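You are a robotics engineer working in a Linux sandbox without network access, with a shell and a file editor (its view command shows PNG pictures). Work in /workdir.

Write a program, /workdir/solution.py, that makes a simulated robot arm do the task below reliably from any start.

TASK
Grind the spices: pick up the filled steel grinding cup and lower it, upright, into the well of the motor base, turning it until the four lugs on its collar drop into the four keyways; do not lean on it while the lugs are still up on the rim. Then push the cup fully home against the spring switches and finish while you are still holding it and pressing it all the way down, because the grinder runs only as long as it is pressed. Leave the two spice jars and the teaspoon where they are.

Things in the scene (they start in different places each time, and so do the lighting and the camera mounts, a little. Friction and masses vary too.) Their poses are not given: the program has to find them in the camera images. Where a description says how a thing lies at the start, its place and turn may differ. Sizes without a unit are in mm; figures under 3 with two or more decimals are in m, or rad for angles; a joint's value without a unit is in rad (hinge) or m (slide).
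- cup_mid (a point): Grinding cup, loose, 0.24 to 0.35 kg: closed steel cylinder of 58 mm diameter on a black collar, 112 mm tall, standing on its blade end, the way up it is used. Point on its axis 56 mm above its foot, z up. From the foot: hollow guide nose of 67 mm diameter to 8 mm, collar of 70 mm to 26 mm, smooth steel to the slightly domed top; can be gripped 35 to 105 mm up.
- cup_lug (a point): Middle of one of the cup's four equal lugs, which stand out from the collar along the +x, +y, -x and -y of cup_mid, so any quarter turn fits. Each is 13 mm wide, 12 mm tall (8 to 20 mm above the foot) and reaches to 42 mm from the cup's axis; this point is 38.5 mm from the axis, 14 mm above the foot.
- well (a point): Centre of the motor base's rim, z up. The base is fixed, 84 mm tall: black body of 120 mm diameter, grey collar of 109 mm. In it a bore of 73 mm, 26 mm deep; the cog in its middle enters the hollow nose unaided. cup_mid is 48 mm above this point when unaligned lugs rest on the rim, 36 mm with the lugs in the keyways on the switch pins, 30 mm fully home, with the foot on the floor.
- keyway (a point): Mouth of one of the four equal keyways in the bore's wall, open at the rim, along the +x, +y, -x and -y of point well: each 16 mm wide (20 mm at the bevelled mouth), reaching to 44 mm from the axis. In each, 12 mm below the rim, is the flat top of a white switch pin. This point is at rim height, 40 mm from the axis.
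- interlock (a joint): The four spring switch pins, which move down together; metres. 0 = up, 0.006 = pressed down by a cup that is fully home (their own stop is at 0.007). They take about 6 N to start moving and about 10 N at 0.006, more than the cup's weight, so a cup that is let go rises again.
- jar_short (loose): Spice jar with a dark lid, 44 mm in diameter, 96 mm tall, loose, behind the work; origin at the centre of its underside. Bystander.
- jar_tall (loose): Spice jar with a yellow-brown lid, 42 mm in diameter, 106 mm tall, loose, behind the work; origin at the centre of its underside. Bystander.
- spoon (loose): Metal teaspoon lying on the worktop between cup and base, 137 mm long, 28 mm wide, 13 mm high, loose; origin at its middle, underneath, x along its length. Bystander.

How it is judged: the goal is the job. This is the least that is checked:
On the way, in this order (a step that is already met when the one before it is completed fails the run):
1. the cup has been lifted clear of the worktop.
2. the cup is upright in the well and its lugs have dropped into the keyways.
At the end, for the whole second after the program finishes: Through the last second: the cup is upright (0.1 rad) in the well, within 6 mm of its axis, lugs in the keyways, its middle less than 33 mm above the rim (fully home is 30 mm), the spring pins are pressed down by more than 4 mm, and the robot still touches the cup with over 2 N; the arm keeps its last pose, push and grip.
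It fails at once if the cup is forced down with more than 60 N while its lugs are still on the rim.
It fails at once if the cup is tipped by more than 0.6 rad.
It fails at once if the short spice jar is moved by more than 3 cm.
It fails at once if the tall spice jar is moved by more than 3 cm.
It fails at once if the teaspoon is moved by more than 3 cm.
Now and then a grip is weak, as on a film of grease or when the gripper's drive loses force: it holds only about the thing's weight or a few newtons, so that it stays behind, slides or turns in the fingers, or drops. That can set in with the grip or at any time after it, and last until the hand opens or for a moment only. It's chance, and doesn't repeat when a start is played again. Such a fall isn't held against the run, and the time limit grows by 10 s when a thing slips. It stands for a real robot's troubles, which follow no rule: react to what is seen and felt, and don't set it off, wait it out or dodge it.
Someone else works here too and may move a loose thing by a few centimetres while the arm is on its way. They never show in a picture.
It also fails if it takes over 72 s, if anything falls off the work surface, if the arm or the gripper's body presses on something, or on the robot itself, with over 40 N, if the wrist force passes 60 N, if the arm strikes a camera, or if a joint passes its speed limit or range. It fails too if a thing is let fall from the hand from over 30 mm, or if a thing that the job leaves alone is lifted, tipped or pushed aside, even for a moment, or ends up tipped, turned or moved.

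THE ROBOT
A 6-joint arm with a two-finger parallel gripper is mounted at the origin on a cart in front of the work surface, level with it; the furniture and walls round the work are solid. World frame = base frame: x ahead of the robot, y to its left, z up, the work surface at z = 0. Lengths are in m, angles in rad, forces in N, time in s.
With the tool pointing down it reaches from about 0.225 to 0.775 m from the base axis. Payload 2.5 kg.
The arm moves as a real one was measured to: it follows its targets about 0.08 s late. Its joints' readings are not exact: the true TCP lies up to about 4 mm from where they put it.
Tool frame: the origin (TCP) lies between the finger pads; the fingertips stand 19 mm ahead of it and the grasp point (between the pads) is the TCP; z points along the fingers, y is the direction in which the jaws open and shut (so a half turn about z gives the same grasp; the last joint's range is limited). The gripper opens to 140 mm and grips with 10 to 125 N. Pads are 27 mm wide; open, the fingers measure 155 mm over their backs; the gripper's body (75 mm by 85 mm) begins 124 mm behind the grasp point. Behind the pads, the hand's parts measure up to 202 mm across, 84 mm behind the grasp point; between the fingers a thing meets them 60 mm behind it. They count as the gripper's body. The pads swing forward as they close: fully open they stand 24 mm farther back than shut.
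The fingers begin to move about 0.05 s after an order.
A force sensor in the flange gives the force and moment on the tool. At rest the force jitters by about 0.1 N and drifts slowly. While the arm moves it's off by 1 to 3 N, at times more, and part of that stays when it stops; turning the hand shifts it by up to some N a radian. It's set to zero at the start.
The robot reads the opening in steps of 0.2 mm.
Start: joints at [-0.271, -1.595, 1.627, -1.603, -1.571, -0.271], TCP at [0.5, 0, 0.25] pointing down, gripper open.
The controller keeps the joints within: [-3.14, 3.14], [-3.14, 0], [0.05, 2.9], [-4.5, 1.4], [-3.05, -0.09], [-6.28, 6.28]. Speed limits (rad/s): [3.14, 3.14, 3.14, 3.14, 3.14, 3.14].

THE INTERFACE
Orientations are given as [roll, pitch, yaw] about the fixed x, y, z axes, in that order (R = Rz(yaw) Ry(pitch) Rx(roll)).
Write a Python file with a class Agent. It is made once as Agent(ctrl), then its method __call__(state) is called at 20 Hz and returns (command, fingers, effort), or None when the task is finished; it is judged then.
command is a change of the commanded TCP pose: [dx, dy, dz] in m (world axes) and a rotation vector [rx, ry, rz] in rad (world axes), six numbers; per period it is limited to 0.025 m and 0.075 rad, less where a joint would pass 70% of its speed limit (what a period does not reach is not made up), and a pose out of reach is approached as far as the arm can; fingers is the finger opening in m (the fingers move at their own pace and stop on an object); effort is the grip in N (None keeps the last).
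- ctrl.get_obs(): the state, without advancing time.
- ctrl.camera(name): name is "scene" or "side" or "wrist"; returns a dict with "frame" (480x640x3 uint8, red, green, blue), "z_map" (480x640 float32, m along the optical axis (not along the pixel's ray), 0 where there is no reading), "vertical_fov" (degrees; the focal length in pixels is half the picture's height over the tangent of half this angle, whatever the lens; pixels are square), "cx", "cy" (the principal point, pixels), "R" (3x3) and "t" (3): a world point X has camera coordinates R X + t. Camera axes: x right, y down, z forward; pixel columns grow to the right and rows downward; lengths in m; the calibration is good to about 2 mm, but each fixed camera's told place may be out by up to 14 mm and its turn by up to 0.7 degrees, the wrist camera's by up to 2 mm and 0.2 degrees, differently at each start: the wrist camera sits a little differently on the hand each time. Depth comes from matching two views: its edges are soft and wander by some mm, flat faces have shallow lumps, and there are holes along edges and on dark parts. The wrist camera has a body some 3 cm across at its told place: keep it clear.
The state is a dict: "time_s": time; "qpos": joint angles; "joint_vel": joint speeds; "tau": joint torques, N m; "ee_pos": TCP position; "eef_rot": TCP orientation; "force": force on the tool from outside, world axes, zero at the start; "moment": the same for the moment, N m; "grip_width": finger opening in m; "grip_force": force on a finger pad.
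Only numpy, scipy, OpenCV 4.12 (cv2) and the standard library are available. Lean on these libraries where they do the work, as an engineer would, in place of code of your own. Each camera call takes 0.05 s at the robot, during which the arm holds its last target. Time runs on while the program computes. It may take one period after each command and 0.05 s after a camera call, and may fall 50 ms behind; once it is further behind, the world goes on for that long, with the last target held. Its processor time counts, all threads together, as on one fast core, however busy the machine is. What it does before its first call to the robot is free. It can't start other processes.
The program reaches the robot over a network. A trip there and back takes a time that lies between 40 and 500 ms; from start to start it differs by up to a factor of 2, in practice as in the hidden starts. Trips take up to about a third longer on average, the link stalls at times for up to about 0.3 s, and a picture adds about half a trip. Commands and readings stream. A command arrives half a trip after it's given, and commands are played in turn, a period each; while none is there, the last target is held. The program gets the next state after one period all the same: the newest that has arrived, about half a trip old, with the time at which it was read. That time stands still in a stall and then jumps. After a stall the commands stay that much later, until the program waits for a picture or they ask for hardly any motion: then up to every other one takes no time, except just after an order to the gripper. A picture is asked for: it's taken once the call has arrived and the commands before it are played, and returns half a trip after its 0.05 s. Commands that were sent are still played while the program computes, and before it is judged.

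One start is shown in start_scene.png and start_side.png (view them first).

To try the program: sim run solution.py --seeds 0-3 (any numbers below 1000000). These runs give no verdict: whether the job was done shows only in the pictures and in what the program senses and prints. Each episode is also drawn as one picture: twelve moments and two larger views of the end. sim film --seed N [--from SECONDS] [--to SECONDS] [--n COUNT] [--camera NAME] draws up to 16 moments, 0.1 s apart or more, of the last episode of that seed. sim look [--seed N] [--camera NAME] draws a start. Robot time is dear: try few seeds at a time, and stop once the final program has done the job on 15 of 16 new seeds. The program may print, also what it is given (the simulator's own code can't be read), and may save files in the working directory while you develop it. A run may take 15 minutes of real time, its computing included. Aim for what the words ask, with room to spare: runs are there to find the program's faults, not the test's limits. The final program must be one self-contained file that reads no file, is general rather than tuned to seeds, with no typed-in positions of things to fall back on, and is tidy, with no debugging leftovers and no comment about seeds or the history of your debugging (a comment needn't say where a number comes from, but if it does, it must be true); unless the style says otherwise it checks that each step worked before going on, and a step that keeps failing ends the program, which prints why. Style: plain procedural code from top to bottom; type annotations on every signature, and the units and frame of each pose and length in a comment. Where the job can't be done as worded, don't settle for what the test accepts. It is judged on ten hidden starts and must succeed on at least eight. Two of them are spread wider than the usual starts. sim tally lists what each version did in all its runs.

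View /workdir/start_scene.png

View /workdir/start_side.png

```bash
cd /workdir; ls -la; sim --help; sim run --help; sim film --help; sim look --help; nproc; python3 -V
```

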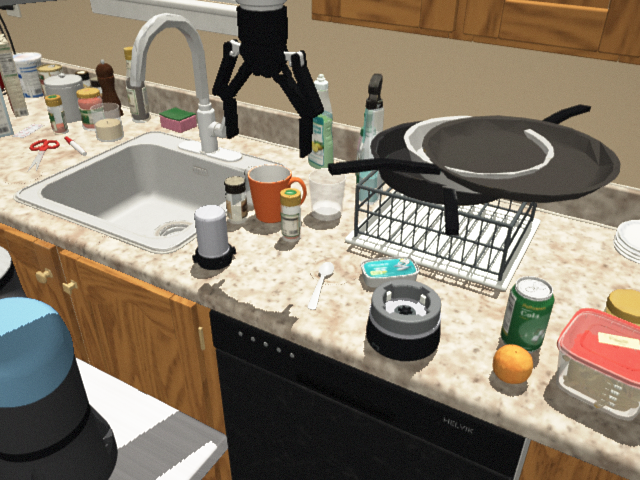

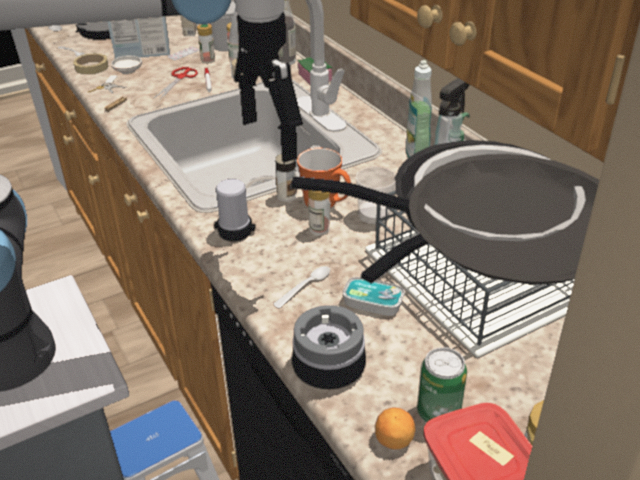

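```text
total 1076
drwxr-xr-x  3 agent agent   4096 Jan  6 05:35 .
drwxr-xr-x 23 root  root    4096 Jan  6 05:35 ..
drwxr-xr-x  2 agent agent   4096 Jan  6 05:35 pics
-rw-r--r--  1 agent agent 543949 Jan  1  1970 start_scene.png
-rw-r--r--  1 agent agent 541870 Jan  1  1970 start_side.png
usage: sim [-h] {run,look,film,tally} ...

positional arguments:
  {run,look,film,tally}

options:
  -h, --help            show this help message and exit
usage: sim run [-h] [--seeds SEEDS] [--film] program

positional arguments:
  program

options:
  -h, --help     show this help message and exit
  --seeds SEEDS
  --film
usage: sim film [-h] [--seed SEED] [--from START] [--to STOP] [--n N]
                [--camera CAMERA]

options:
  -h, --help       show this help message and exit
  --seed SEED
  --from START
  --to STOP
  --n N
  --camera CAMERA
usage: sim look [-h] [--seed SEED] [--camera CAMERA]

options:
  -h, --help       show this help message and exit
  --seed SEED
  --camera CAMERA
4
Python 3.13.15
```

```bash
cd /workdir; ls -la . pics; sim tally; for s in 1 2 3; do sim look --seed $s; done; sim look --seed 1 --camera wrist; ls pics
```

```text
.:
total 1076
drwxr-xr-x  3 agent agent   4096 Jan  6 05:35 .
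drwxr-xr-x 23 root  root    4096 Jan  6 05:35 ..
drwxr-xr-x  2 agent agent   4096 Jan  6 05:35 pics
-rw-r--r--  1 agent agent 543949 Jan  1  1970 start_scene.png
-rw-r--r--  1 agent agent 541870 Jan  1  1970 start_side.png

pics:
total 8
drwxr-xr-x 2 agent agent 4096 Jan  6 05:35 .
drwxr-xr-x 3 agent agent 4096 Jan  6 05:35 ..
no runs yet
picture: /workdir/pics/look_1.png
picture: /workdir/pics/look_2.png
picture: /workdir/pics/look_3.png
picture: /workdir/pics/look_4.png
look_1.png
look_2.png
look_3.png
look_4.png
```

View /workdir/pics/look_1.png

View /workdir/pics/look_2.png

View /workdir/pics/look_3.png

View /workdir/pics/look_4.png

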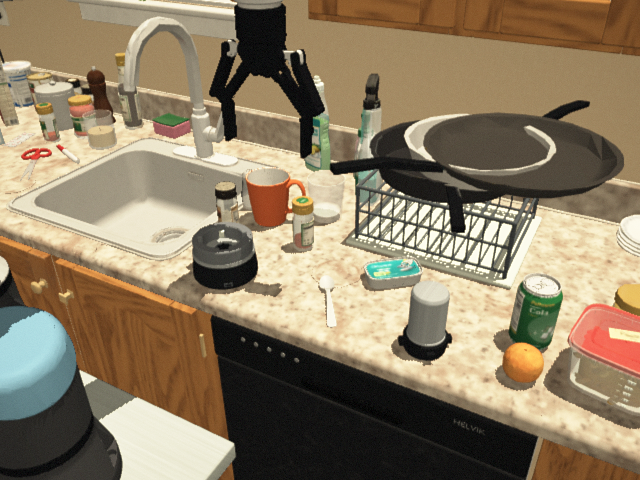

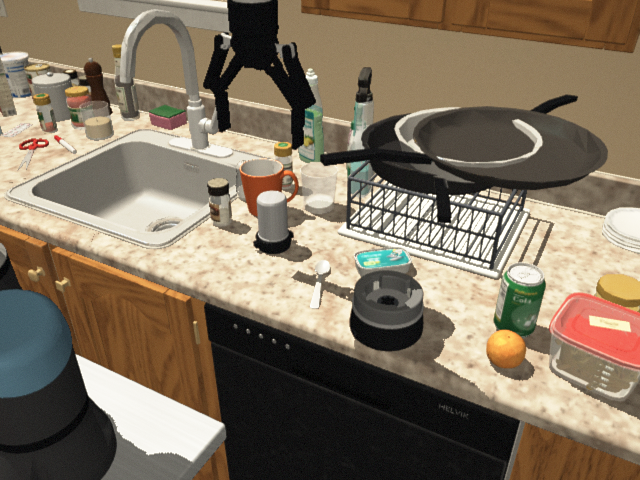

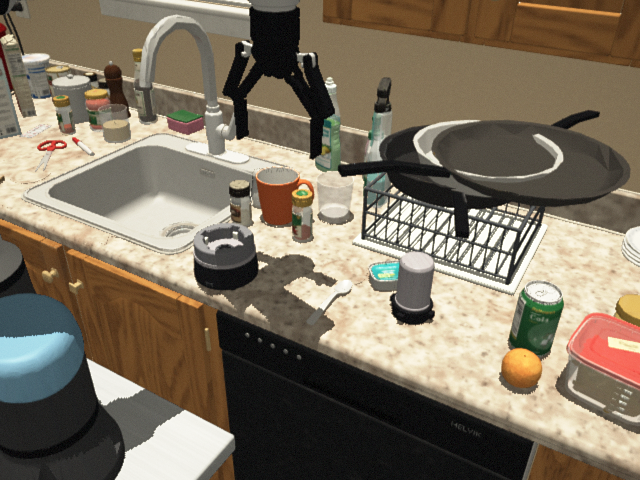

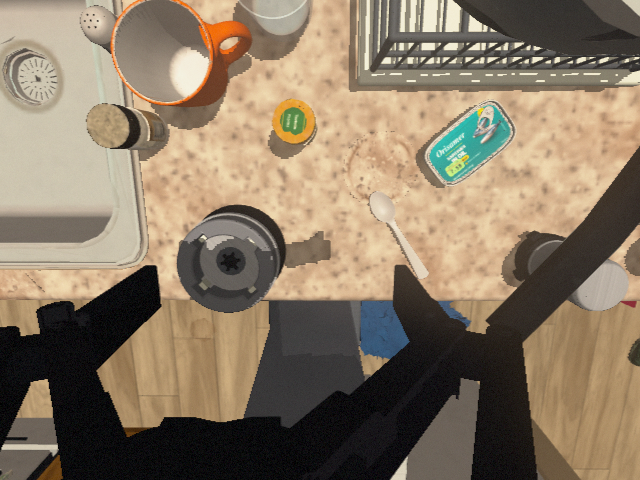

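```bash
cd /workdir; mkdir -p data; cat > probe0.py <<'E'
import numpy as np, pickle, time
class Agent:
    def __init__(s, ctrl): s.c=ctrl; s.n=0
    def __call__(s, st):
        s.n+=1
        if s.n==1:
            d={'st':st}
            for n in ('scene','side','wrist'):
                d[n]=s.c.camera(n); print(n, s.c.get_obs()['time_s'], d[n]['vertical_fov'], d[n]['cx'], d[n]['cy'], -d[n]['R'].T@d[n]['t'], d[n]['R'].round(3))
            print(st)
            pickle.dump(d,open('data/p0_%d.pkl'%int(time.time()*1000),'wb'))
        if s.n>3: return None
        return np.zeros(6),0.14,None
E
sim run probe0.py --seeds 0-3; ls data
```

```text
seed 0: ran (2.76 s)
  peaks (forces smoothed over 0.04 s; joint_speed as a share of its limit): {'wrist_N': 0.03, 'joint_speed': 0.0}
  printed:
    scene 0.2667 44.62742419465784 326.55677364979937 240.69348293482216 [-0.26101433 -0.5366962   0.63630799] [[ 0.457 -0.889 -0.034]
     [-0.489 -0.219 -0.844]
     [ 0.743  0.403 -0.535]]
    side 0.675 35.61519152296667 314.84391674039847 242.06770520797878 [ 0.01077209 -1.0203838   0.86522278] [[ 0.865 -0.501 -0.026]
     [-0.321 -0.512 -0.797]
     [ 0.386  0.697 -0.604]]
    wrist 1.0417 68.17737306723382 319.20196810403166 235.52844327502163 [ 0.57804025 -0.02361167  0.45452614] [[-0.001 -1.     0.   ]
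     [-0.973  0.001  0.232]
     [-0.232  0.    -0.973]]
    {'time_s': 0.0, 'qpos': array([-0.271308, -1.5945  ,  1.6272  , -1.6035  , -1.5708  , -0.271308]), 'joint_vel': array([ 0.0011705 , -0.00056434, -0.0017867 , -0.00155091, -0.0020252 ,
           -0.00018409]), 'tau': array([ 4.38635856e-02, -2.25797752e+01, -2.37051576e+01, -2.69986919e+00,
            2.67059890e-03,  2.12465526e-02]), 'ee_pos': array([5.00008406e-01, 6.68086579e-07, 2.50198861e-01]), 'eef_rot': array([ 3.14158813e+00, -2.55445470e-06, -9.69890834e-13]), 'force': array([0., 0., 0.]), 'moment': array([-4.76335004e-05, -6.70218568e-04,  4.05422182e-04]), 'grip_force': 0.0, 'grip_width': 0.14007}
seed 1: ran (2.45 s)
  peaks (forces smoothed over 0.04 s; joint_speed as a share of its limit): {'wrist_N': 0.03, 'joint_speed': 0.0}
  printed:
    scene 0.2083 44.62742419465784 326.55677364979937 240.69348293482216 [-0.2413823  -0.51597458  0.63131545] [[ 0.474 -0.881 -0.006]
     [-0.467 -0.245 -0.85 ]
     [ 0.747  0.406 -0.527]]
    side 0.5167 35.61519152296667 314.84391674039847 242.06770520797878 [ 0.02857758 -1.0162238   0.88938675] [[ 0.871 -0.491 -0.01 ]
     [-0.317 -0.546 -0.775]
     [ 0.375  0.678 -0.632]]
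    wrist 0.8167 68.17737306723382 319.20196810403166 235.52844327502163 [ 0.57804037 -0.02361058  0.45452823] [[-0.001 -1.     0.   ]
     [-0.973  0.001  0.232]
     [-0.232  0.    -0.973]]
    {'time_s': 0.0, 'qpos': array([-0.271296, -1.5945  ,  1.6272  , -1.6035  , -1.5708  , -0.271296]), 'joint_vel': array([-0.0003424 ,  0.00050214, -0.00146403, -0.00073143,  0.00218471,
            0.00172483]), 'tau': array([  0.05536344, -22.64931473, -23.67891099,  -2.69199376,
             0.06127128,   0.04941804]), 'ee_pos': array([5.00008406e-01, 6.66818745e-06, 2.50198861e-01]), 'eef_rot': array([ 3.14158813e+00, -2.55450898e-06, -9.69890834e-13]), 'force': array([0., 0., 0.]), 'moment': array([0.00776821, 0.00517851, 0.00292715]), 'grip_force': 0.0, 'grip_width': 0.14007}
seed 2: ran (2.74 s)
  peaks (forces smoothed over 0.04 s; joint_speed as a share of its limit): {'wrist_N': 0.03, 'joint_speed': 0.0}
  printed:
    scene 0.3 44.62742419465784 326.55677364979937 240.69348293482216 [-0.26824286 -0.53055034  0.63696842] [[ 0.473 -0.881 -0.004]
     [-0.473 -0.251 -0.845]
     [ 0.743  0.401 -0.535]]
    side 0.6667 35.61519152296667 314.84391674039847 242.06770520797878 [ 0.03586986 -1.01634806  0.88588877] [[ 0.874 -0.486 -0.013]
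     [-0.297 -0.514 -0.805]
     [ 0.384  0.707 -0.593]]
    wrist 1.0417 68.17737306723382 319.20196810403166 235.52844327502163 [ 0.57803755 -0.02360884  0.4545301 ] [[-0.001 -1.     0.   ]
     [-0.973  0.001  0.232]
     [-0.232  0.    -0.973]]
    {'time_s': 0.0, 'qpos': array([-0.271296, -1.5945  ,  1.6272  , -1.6035  , -1.5708  , -0.271296]), 'joint_vel': array([-0.00061522, -0.00086379,  0.00179542,  0.00014897,  0.00112463,
           -0.00179277]), 'tau': array([ 4.40540926e-02, -2.26960600e+01, -2.37072300e+01, -2.70092637e+00,
            7.48250080e-03, -3.81653256e-02]), 'ee_pos': array([5.00008406e-01, 6.66818745e-06, 2.50198861e-01]), 'eef_rot': array([ 3.14158813e+00, -2.55450898e-06, -9.69890834e-13]), 'force': array([0., 0., 0.]), 'moment': array([-0.00011925,  0.00112855,  0.00085103]), 'grip_force': 0.0, 'grip_width': 0.14007}
seed 3: ran (2.48 s)
  peaks (forces smoothed over 0.04 s; joint_speed as a share of its limit): {'wrist_N': 0.03, 'joint_speed': 0.0}
  printed:
    scene 0.225 44.62742419465784 326.55677364979937 240.69348293482216 [-0.25608681 -0.51706746  0.64181155] [[ 0.504 -0.863  0.026]
     [-0.448 -0.287 -0.847]
     [ 0.739  0.416 -0.531]]
    side 0.5167 35.61519152296667 314.84391674039847 242.06770520797878 [ 0.01020745 -1.01523262  0.88398242] [[ 0.879 -0.477  0.03 ]
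     [-0.271 -0.549 -0.791]
     [ 0.393  0.687 -0.612]]
    wrist 0.8583 68.17737306723382 319.20196810403166 235.52844327502163 [ 0.57803962 -0.0236108   0.45452725] [[-0.001 -1.     0.   ]
     [-0.973  0.001  0.232]
     [-0.232  0.    -0.973]]
    {'time_s': 0.0, 'qpos': array([-0.271296, -1.5945  ,  1.6272  , -1.6035  , -1.570788, -0.271296]), 'joint_vel': array([-0.00097551,  0.00120958,  0.00064361,  0.00058447, -0.0006332 ,
           -0.001279  ]), 'tau': array([-3.30650920e-04, -2.27745966e+01, -2.37191771e+01, -2.64143139e+00,
            3.25070142e-02, -7.57055027e-03]), 'ee_pos': array([5.00009451e-01, 1.04239934e-05, 2.50198861e-01]), 'eef_rot': array([-3.14158562e+00, -5.77027209e-06, -5.01332309e-12]), 'force': array([0., 0., 0.]), 'moment': array([-0.00611548,  0.00095785,  0.00466199]), 'grip_force': 0.0, 'grip_width': 0.14007}
seed 0 drawn, picture: /workdir/pics/film_4_0.png
seed 1 drawn, picture: /workdir/pics/film_4_1.png
seed 2 drawn, picture: /workdir/pics/film_4_2.png
seed 3 drawn, picture: /workdir/pics/film_4_3.png
4 run
p0_1799214683439.pkl
p0_1799214683461.pkl
p0_1799214683623.pkl
p0_1799214684354.pkl
```

```bash
cd /workdir; python3 -c "import matplotlib; print(matplotlib.__version__)"; cat > u.py <<'E'
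import numpy as np, pickle, glob, cv2
def cloud(c):
    z=c['z_map']; f=240/np.tan(np.radians(c['vertical_fov'])/2)
    v,u=np.mgrid[:480,:640]
    P=np.dstack([(u-c['cx'])/f*z,(v-c['cy'])/f*z,z])
    return (P-c['t'])@c['R'], z>0
def hm(c,x0=.3,x1=.9,y0=-.5,y1=.4,r=.002,zm=.35):
    P,ok=cloud(c); p=P[ok]; col=c['frame'][ok]
    m=(p[:,0]>x0)&(p[:,0]<x1)&(p[:,1]>y0)&(p[:,1]<y1)&(p[:,2]>-.03)&(p[:,2]<.7); p=p[m]; col=col[m]
    o=np.argsort(p[:,2]); p=p[o]; col=col[o]
    H=np.zeros((int((x1-x0)/r)+1,int((y1-y0)/r)+1,3),np.uint8); C=H.copy()
    i=((x1-p[:,0])/r).astype(int); j=((y1-p[:,1])/r).astype(int)
    H[i,j]=cv2.applyColorMap(np.clip((p[:,2]+.02)/zm*255,0,255).astype(np.uint8)[:,None],cv2.COLORMAP_TURBO)[:,0]; C[i,j]=col[:,::-1]
    for x in np.arange(x0,x1,.1): H[int((x1-x)/r),::4]=255; cv2.putText(H,'%.1f'%x,(0,int((x1-x)/r)),0,.35,(255,255,255))
    for y in np.arange(y0,y1,.1): H[::4,int((y1-y)/r)]=255; cv2.putText(H,'%.1f'%y,(int((y1-y)/r),10),0,.35,(255,255,255))
    return np.hstack([H,C])
E
python3 -c "
from u import *
for k,f in enumerate(sorted(glob.glob('data/p0*'))):
    d=pickle.load(open(f,'rb'))
    rows=[]
    for n in ('scene','side','wrist'):
        h=hm(d[n]); P,ok=cloud(d[n]); z=cv2.applyColorMap(np.clip((P[...,2]+.02)/.35*255,0,255).astype(np.uint8),cv2.COLORMAP_TURBO); z[~ok]=0
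        rows.append(np.hstack([h,cv2.resize(z,(400,h.shape[0])),cv2.resize(d[n]['frame'][...,::-1],(400,h.shape[0]))]))
    cv2.imwrite('pics/h%d.png'%k,np.vstack(rows))
"
```

View /workdir/pics/h0.png

View /workdir/pics/h1.png

```text
Traceback (most recent call last):
  File "<string>", line 1, in <module>
    import matplotlib; print(matplotlib.__version__)
    ^^^^^^^^^^^^^^^^^
ModuleNotFoundError: No module named 'matplotlib'
```

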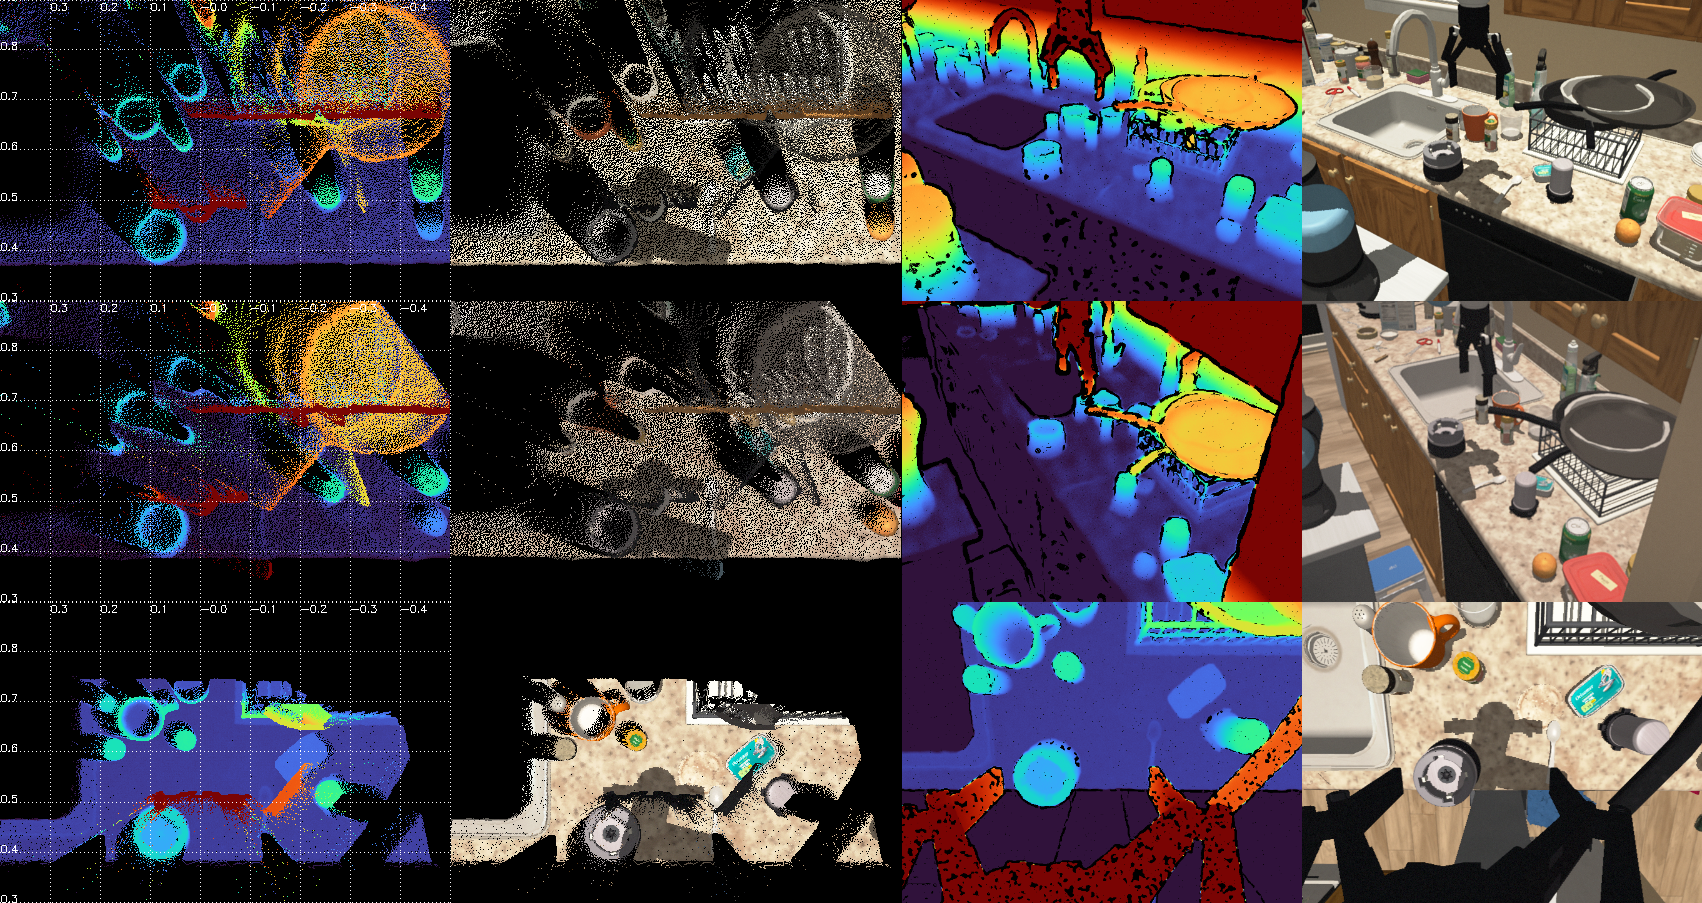

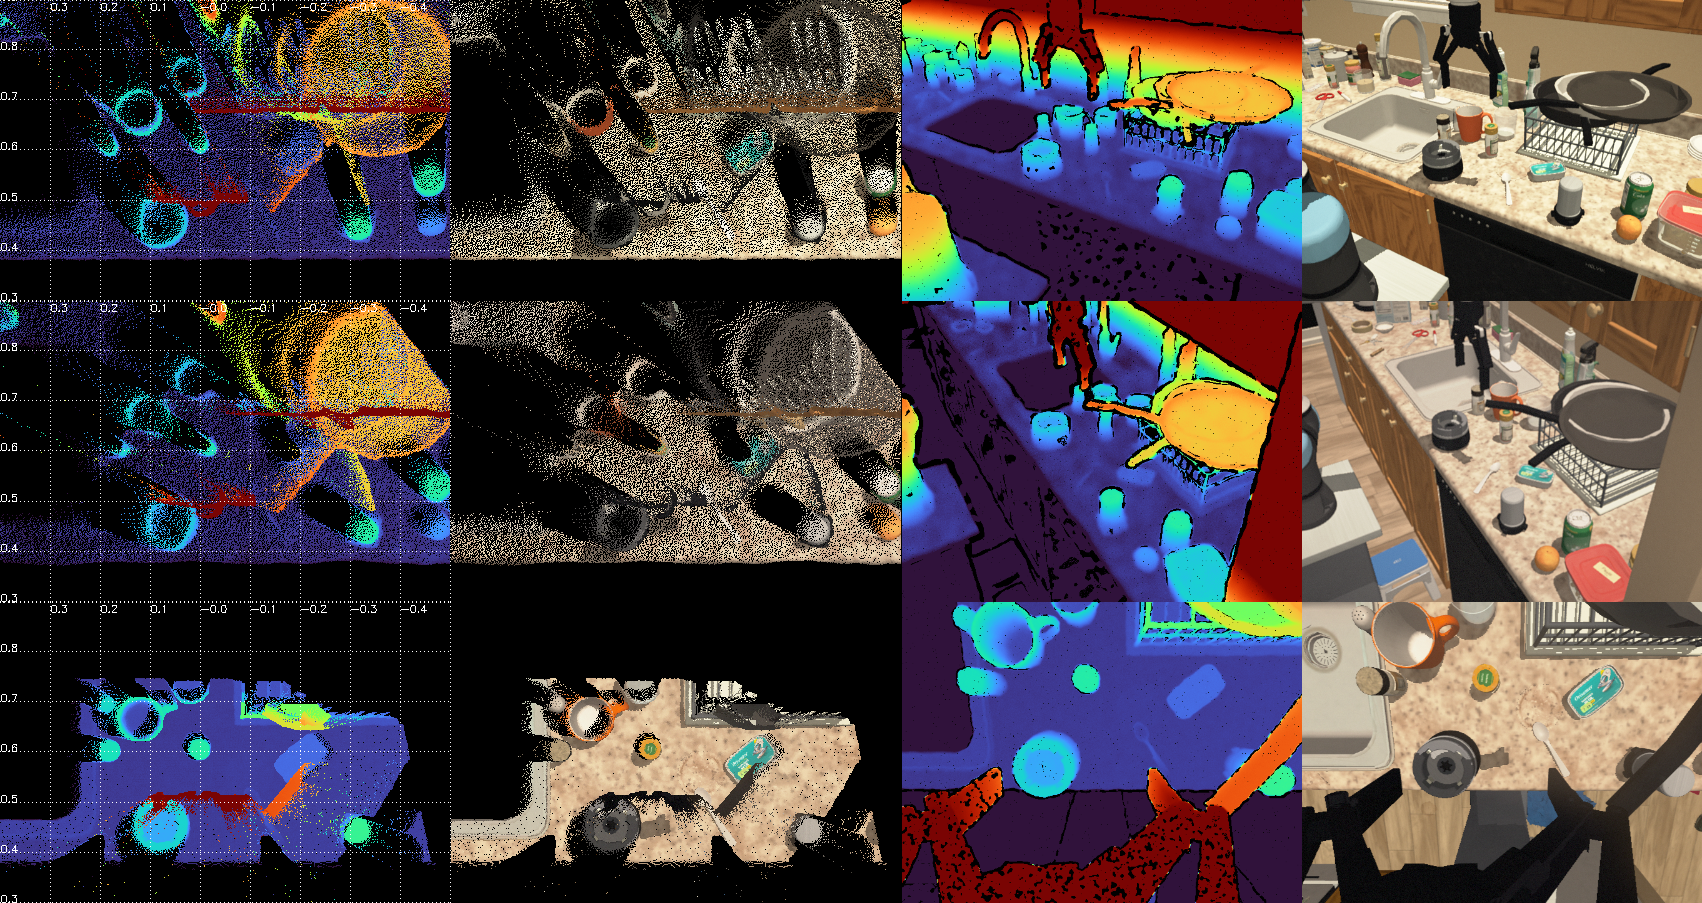

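```bash
cd /workdir; sed -i 's/; print(n, .*$//; /print(st)/d; s/if s.n>3/if s.n>0/' probe0.py; rm data/*; for s in 0 1 2 3 4 5 6 7 8 9 10 11 12 13 14 15; do sim run probe0.py --seeds $s >/dev/null; mv data/p0_*.pkl data/s$(printf %02d $s).pkl; done; python3 -c "
from u import *
ims=[];hs=[]
for k,f in enumerate(sorted(glob.glob('data/s*'))):
    d=pickle.load(open(f,'rb'))
    ims.append(d['scene']['frame'][90:400,150:640,::-1]); hs.append(hm(d['scene'])[:,:451])
cv2.imwrite('pics/m.png',np.vstack([np.hstack(ims[i:i+4]) for i in range(0,16,4)]))
cv2.imwrite('pics/m2.png',np.vstack([np.hstack(hs[i:i+4]) for i in range(0,16,4)]))
"
```

View /workdir/pics/m.png

View /workdir/pics/m2.png

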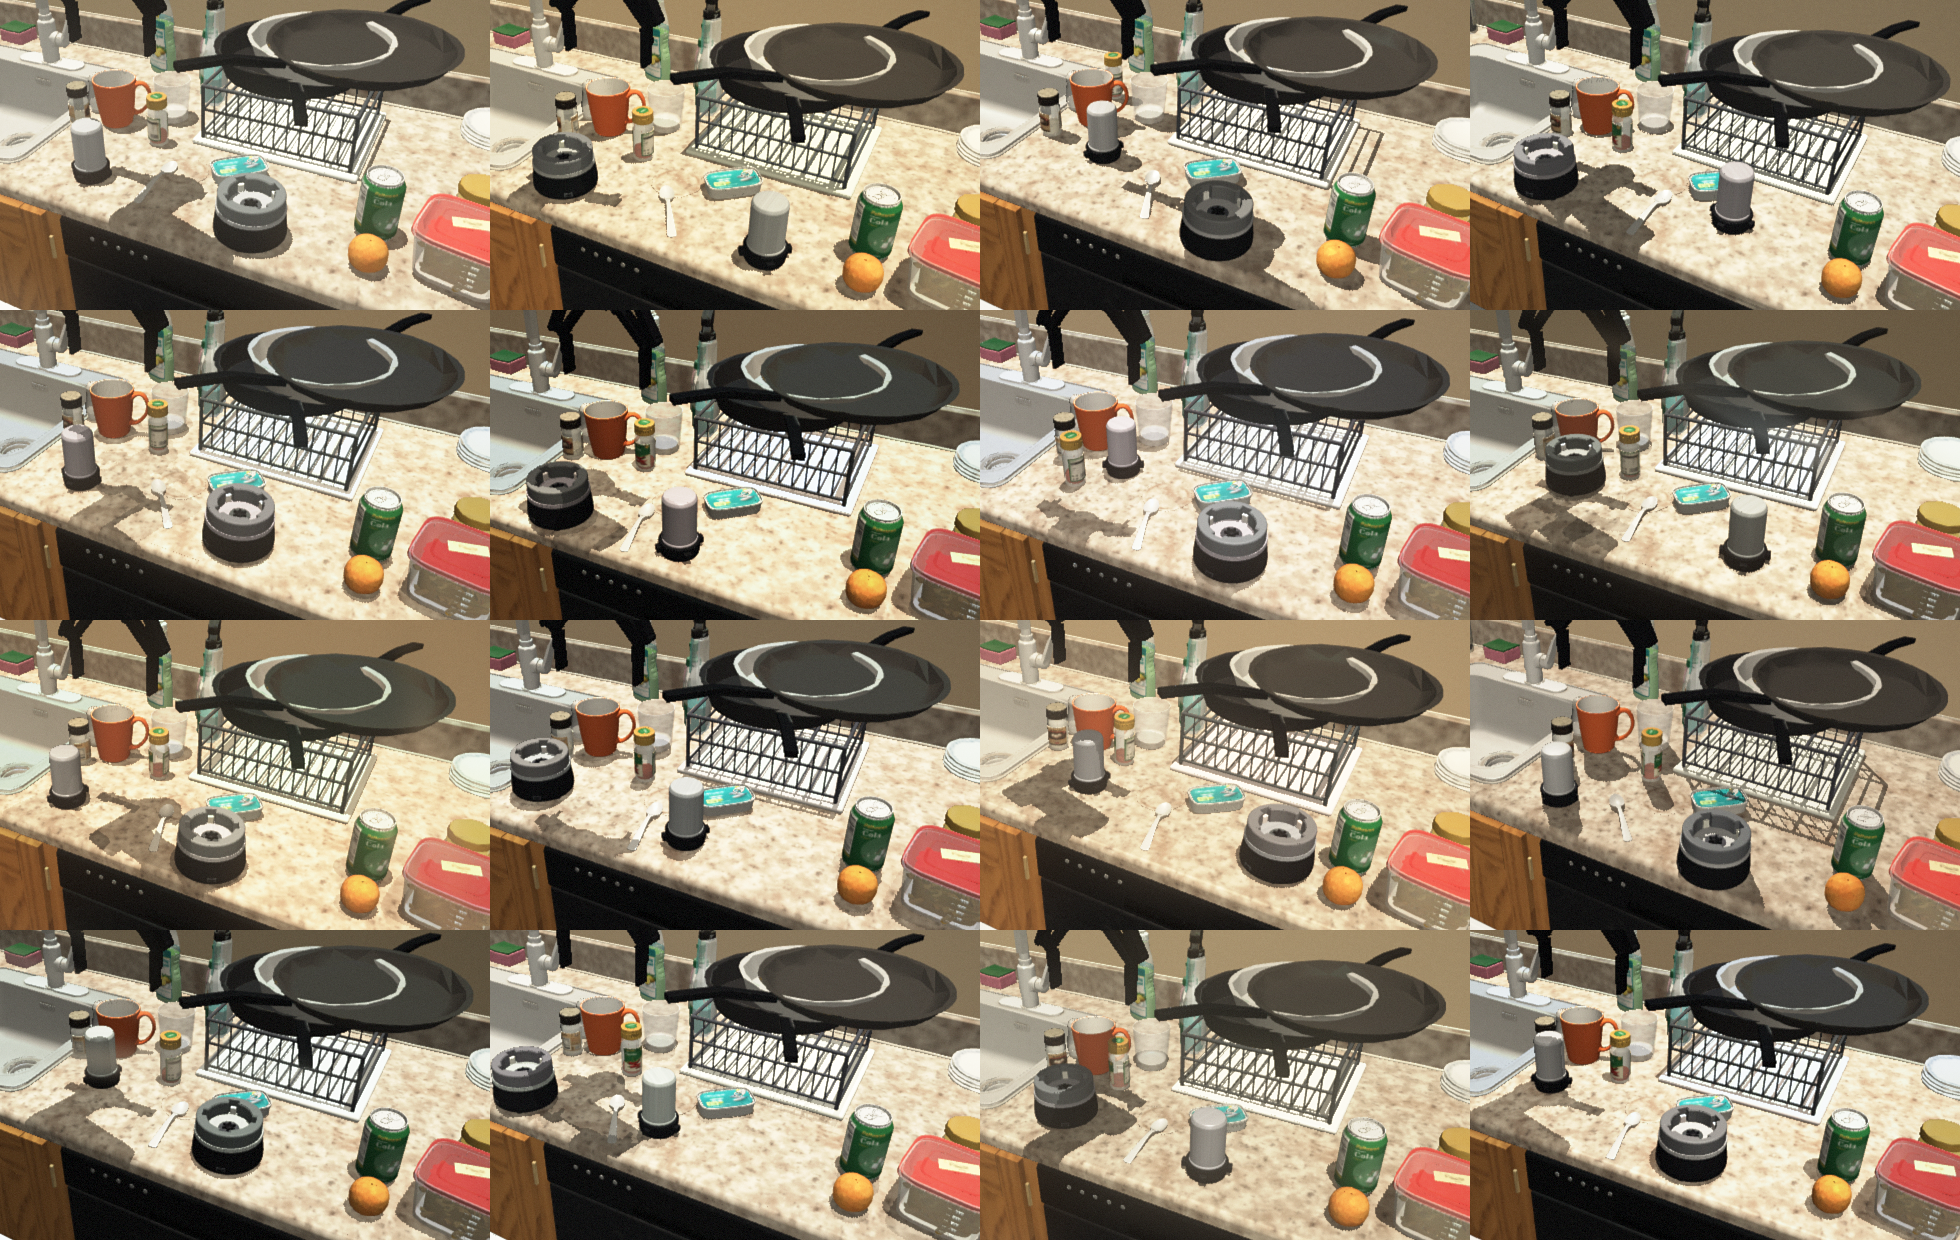

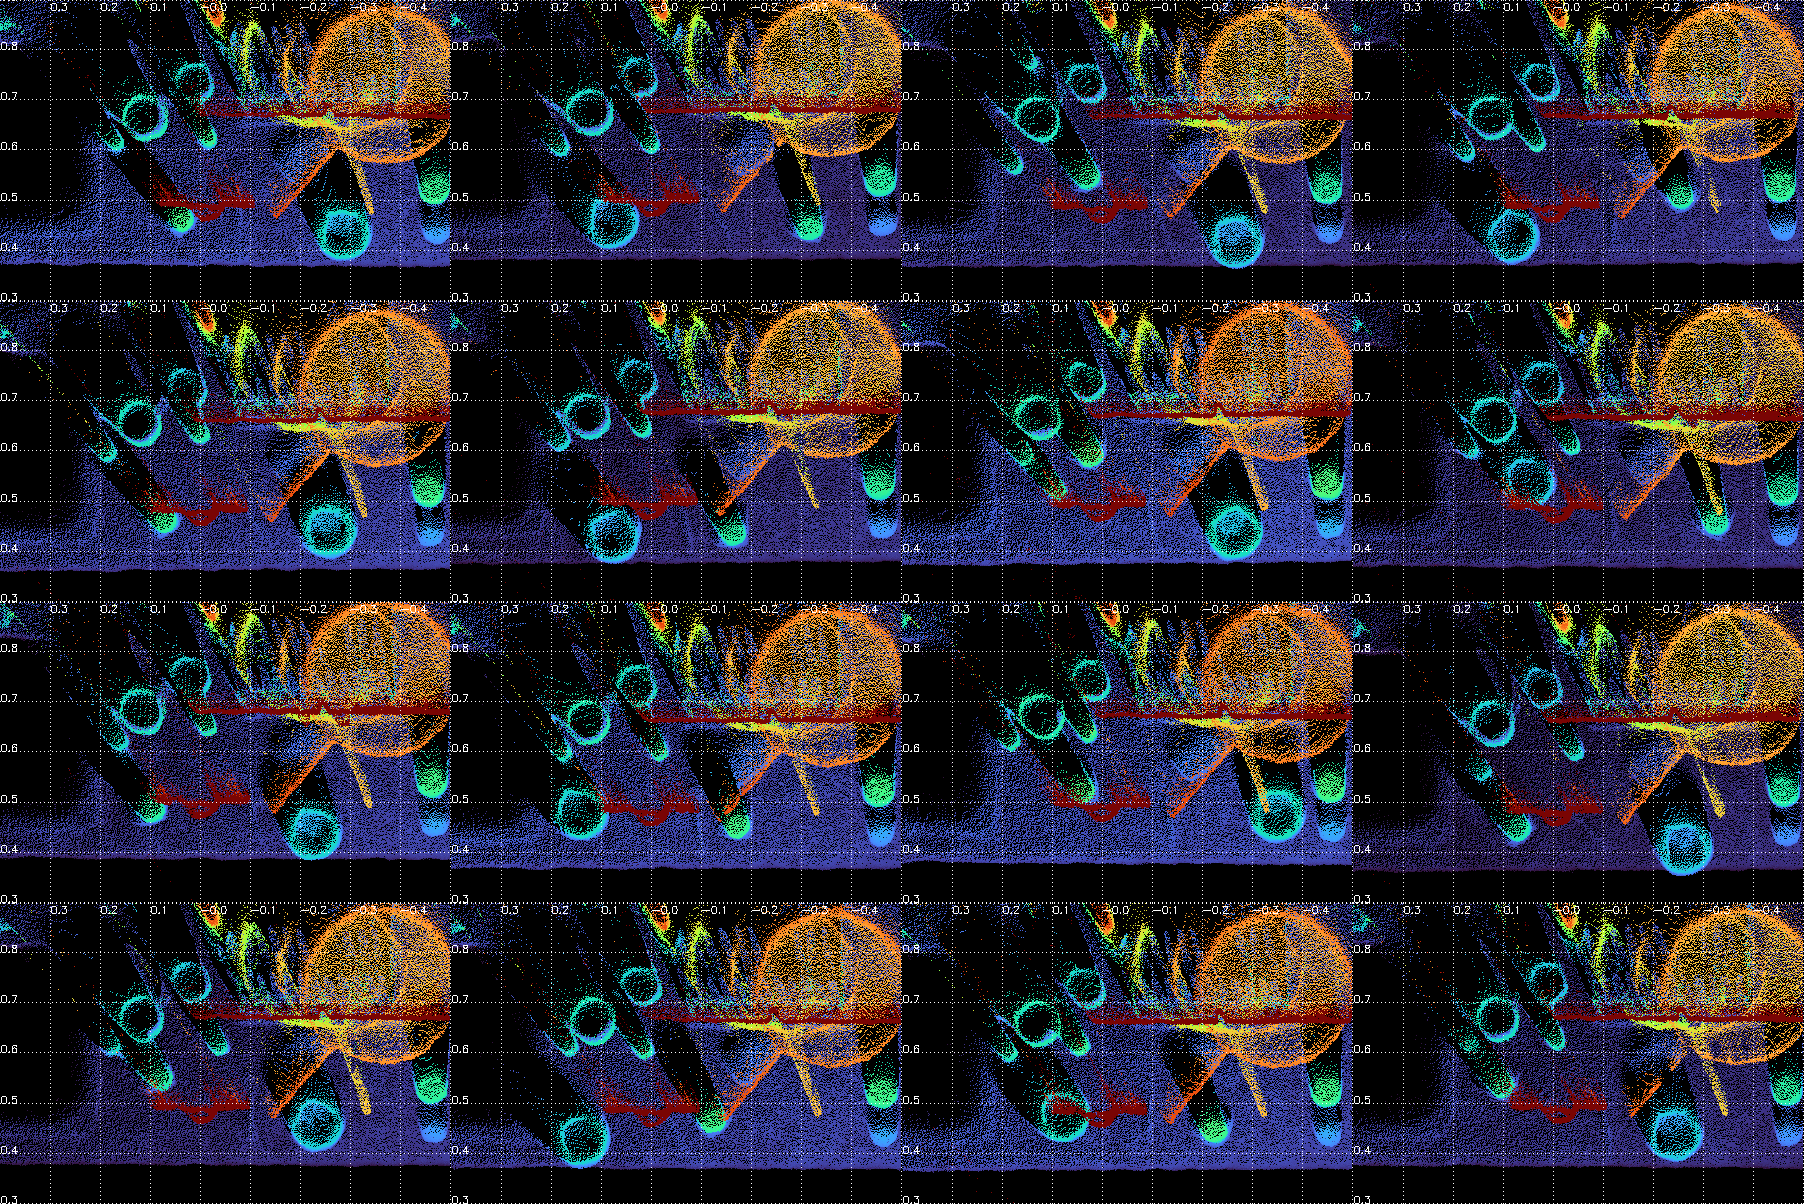

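```bash
cd /workdir; cat > a1.py <<'E'
from u import *
np.set_printoptions(precision=4,suppress=True)
D=[pickle.load(open(f,'rb')) for f in sorted(glob.glob('data/s*'))]
ims=[]
for n in ('scene','side','wrist'):
    ps=np.vstack([cloud(d[n])[0][d[n]['z_map']>0] for d in D])
    row=[]
    for (y0,y1) in((-.255,-.115),(-.36,-.28),(-.11,.12)):
        p=ps[(ps[:,1]>y0)&(ps[:,1]<y1)]
        H,_,_=np.histogram2d(p[:,2],p[:,0],bins=[np.arange(-.03,.6,.002),np.arange(0.,.8,.002)])
        im=cv2.cvtColor(np.clip(np.log1p(H)*50,0,255).astype(np.uint8)[::-1],cv2.COLOR_GRAY2BGR)
        for z in np.arange(0,.6,.05): im[im.shape[0]-1-int((z+.03)/.002),::5]=(0,0,255)
        for x in np.arange(0,.79,.1): im[::5,int(x/.002)]=(0,255,0)
        row.append(im)
    p=ps[(ps[:,0]>.42)&(ps[:,0]<.56)]
    H,_,_=np.histogram2d(p[:,2],-p[:,1],bins=[np.arange(-.03,.6,.002),np.arange(-.3,.6,.002)])
    im=cv2.cvtColor(np.clip(np.log1p(H)*50,0,255).astype(np.uint8)[::-1],cv2.COLOR_GRAY2BGR)
    for z in np.arange(0,.6,.05): im[im.shape[0]-1-int((z+.03)/.002),::5]=(0,0,255)
    for x in np.arange(0,.89,.1): im[::5,int(x/.002)]=(0,255,0)
    row.append(im)
    ims.append(np.hstack(row))
cv2.imwrite('pics/a.png',np.vstack(ims))
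def fk(q):
    a=[0,-.425,-.392,0,0,0];d=[.163,0,0,.134,.1,.1];al=[np.pi/2,0,0,np.pi/2,-np.pi/2,0]
    T=np.diag([-1,-1,1,1.]);o=[]
    for i in range(6):
        c,s,ca,sa=np.cos(q[i]),np.sin(q[i]),np.cos(al[i]),np.sin(al[i])
        T=T@np.array([[c,-s*ca,s*sa,a[i]*c],[s,c*ca,-c*sa,a[i]*s],[0,sa,ca,d[i]],[0,0,0,1]]);o.append(T)
    return o
for T in fk(D[0]['st']['qpos']): print(T[:3,3])
print(T)
E
python3 a1.py
```

View /workdir/pics/a.png

View /workdir/pics/film_4_0.png

```text
[0.    0.    0.163]
[-0.0097  0.0027  0.5879]
[ 0.3678 -0.1023  0.5751]
[0.4037 0.0268 0.5751]
[0.5    0.     0.5751]
[0.5    0.     0.4751]
[[-0.     -1.      0.      0.5   ]
 [-1.      0.     -0.      0.    ]
 [ 0.     -0.     -1.      0.4751]
 [ 0.      0.      0.      1.    ]]
```

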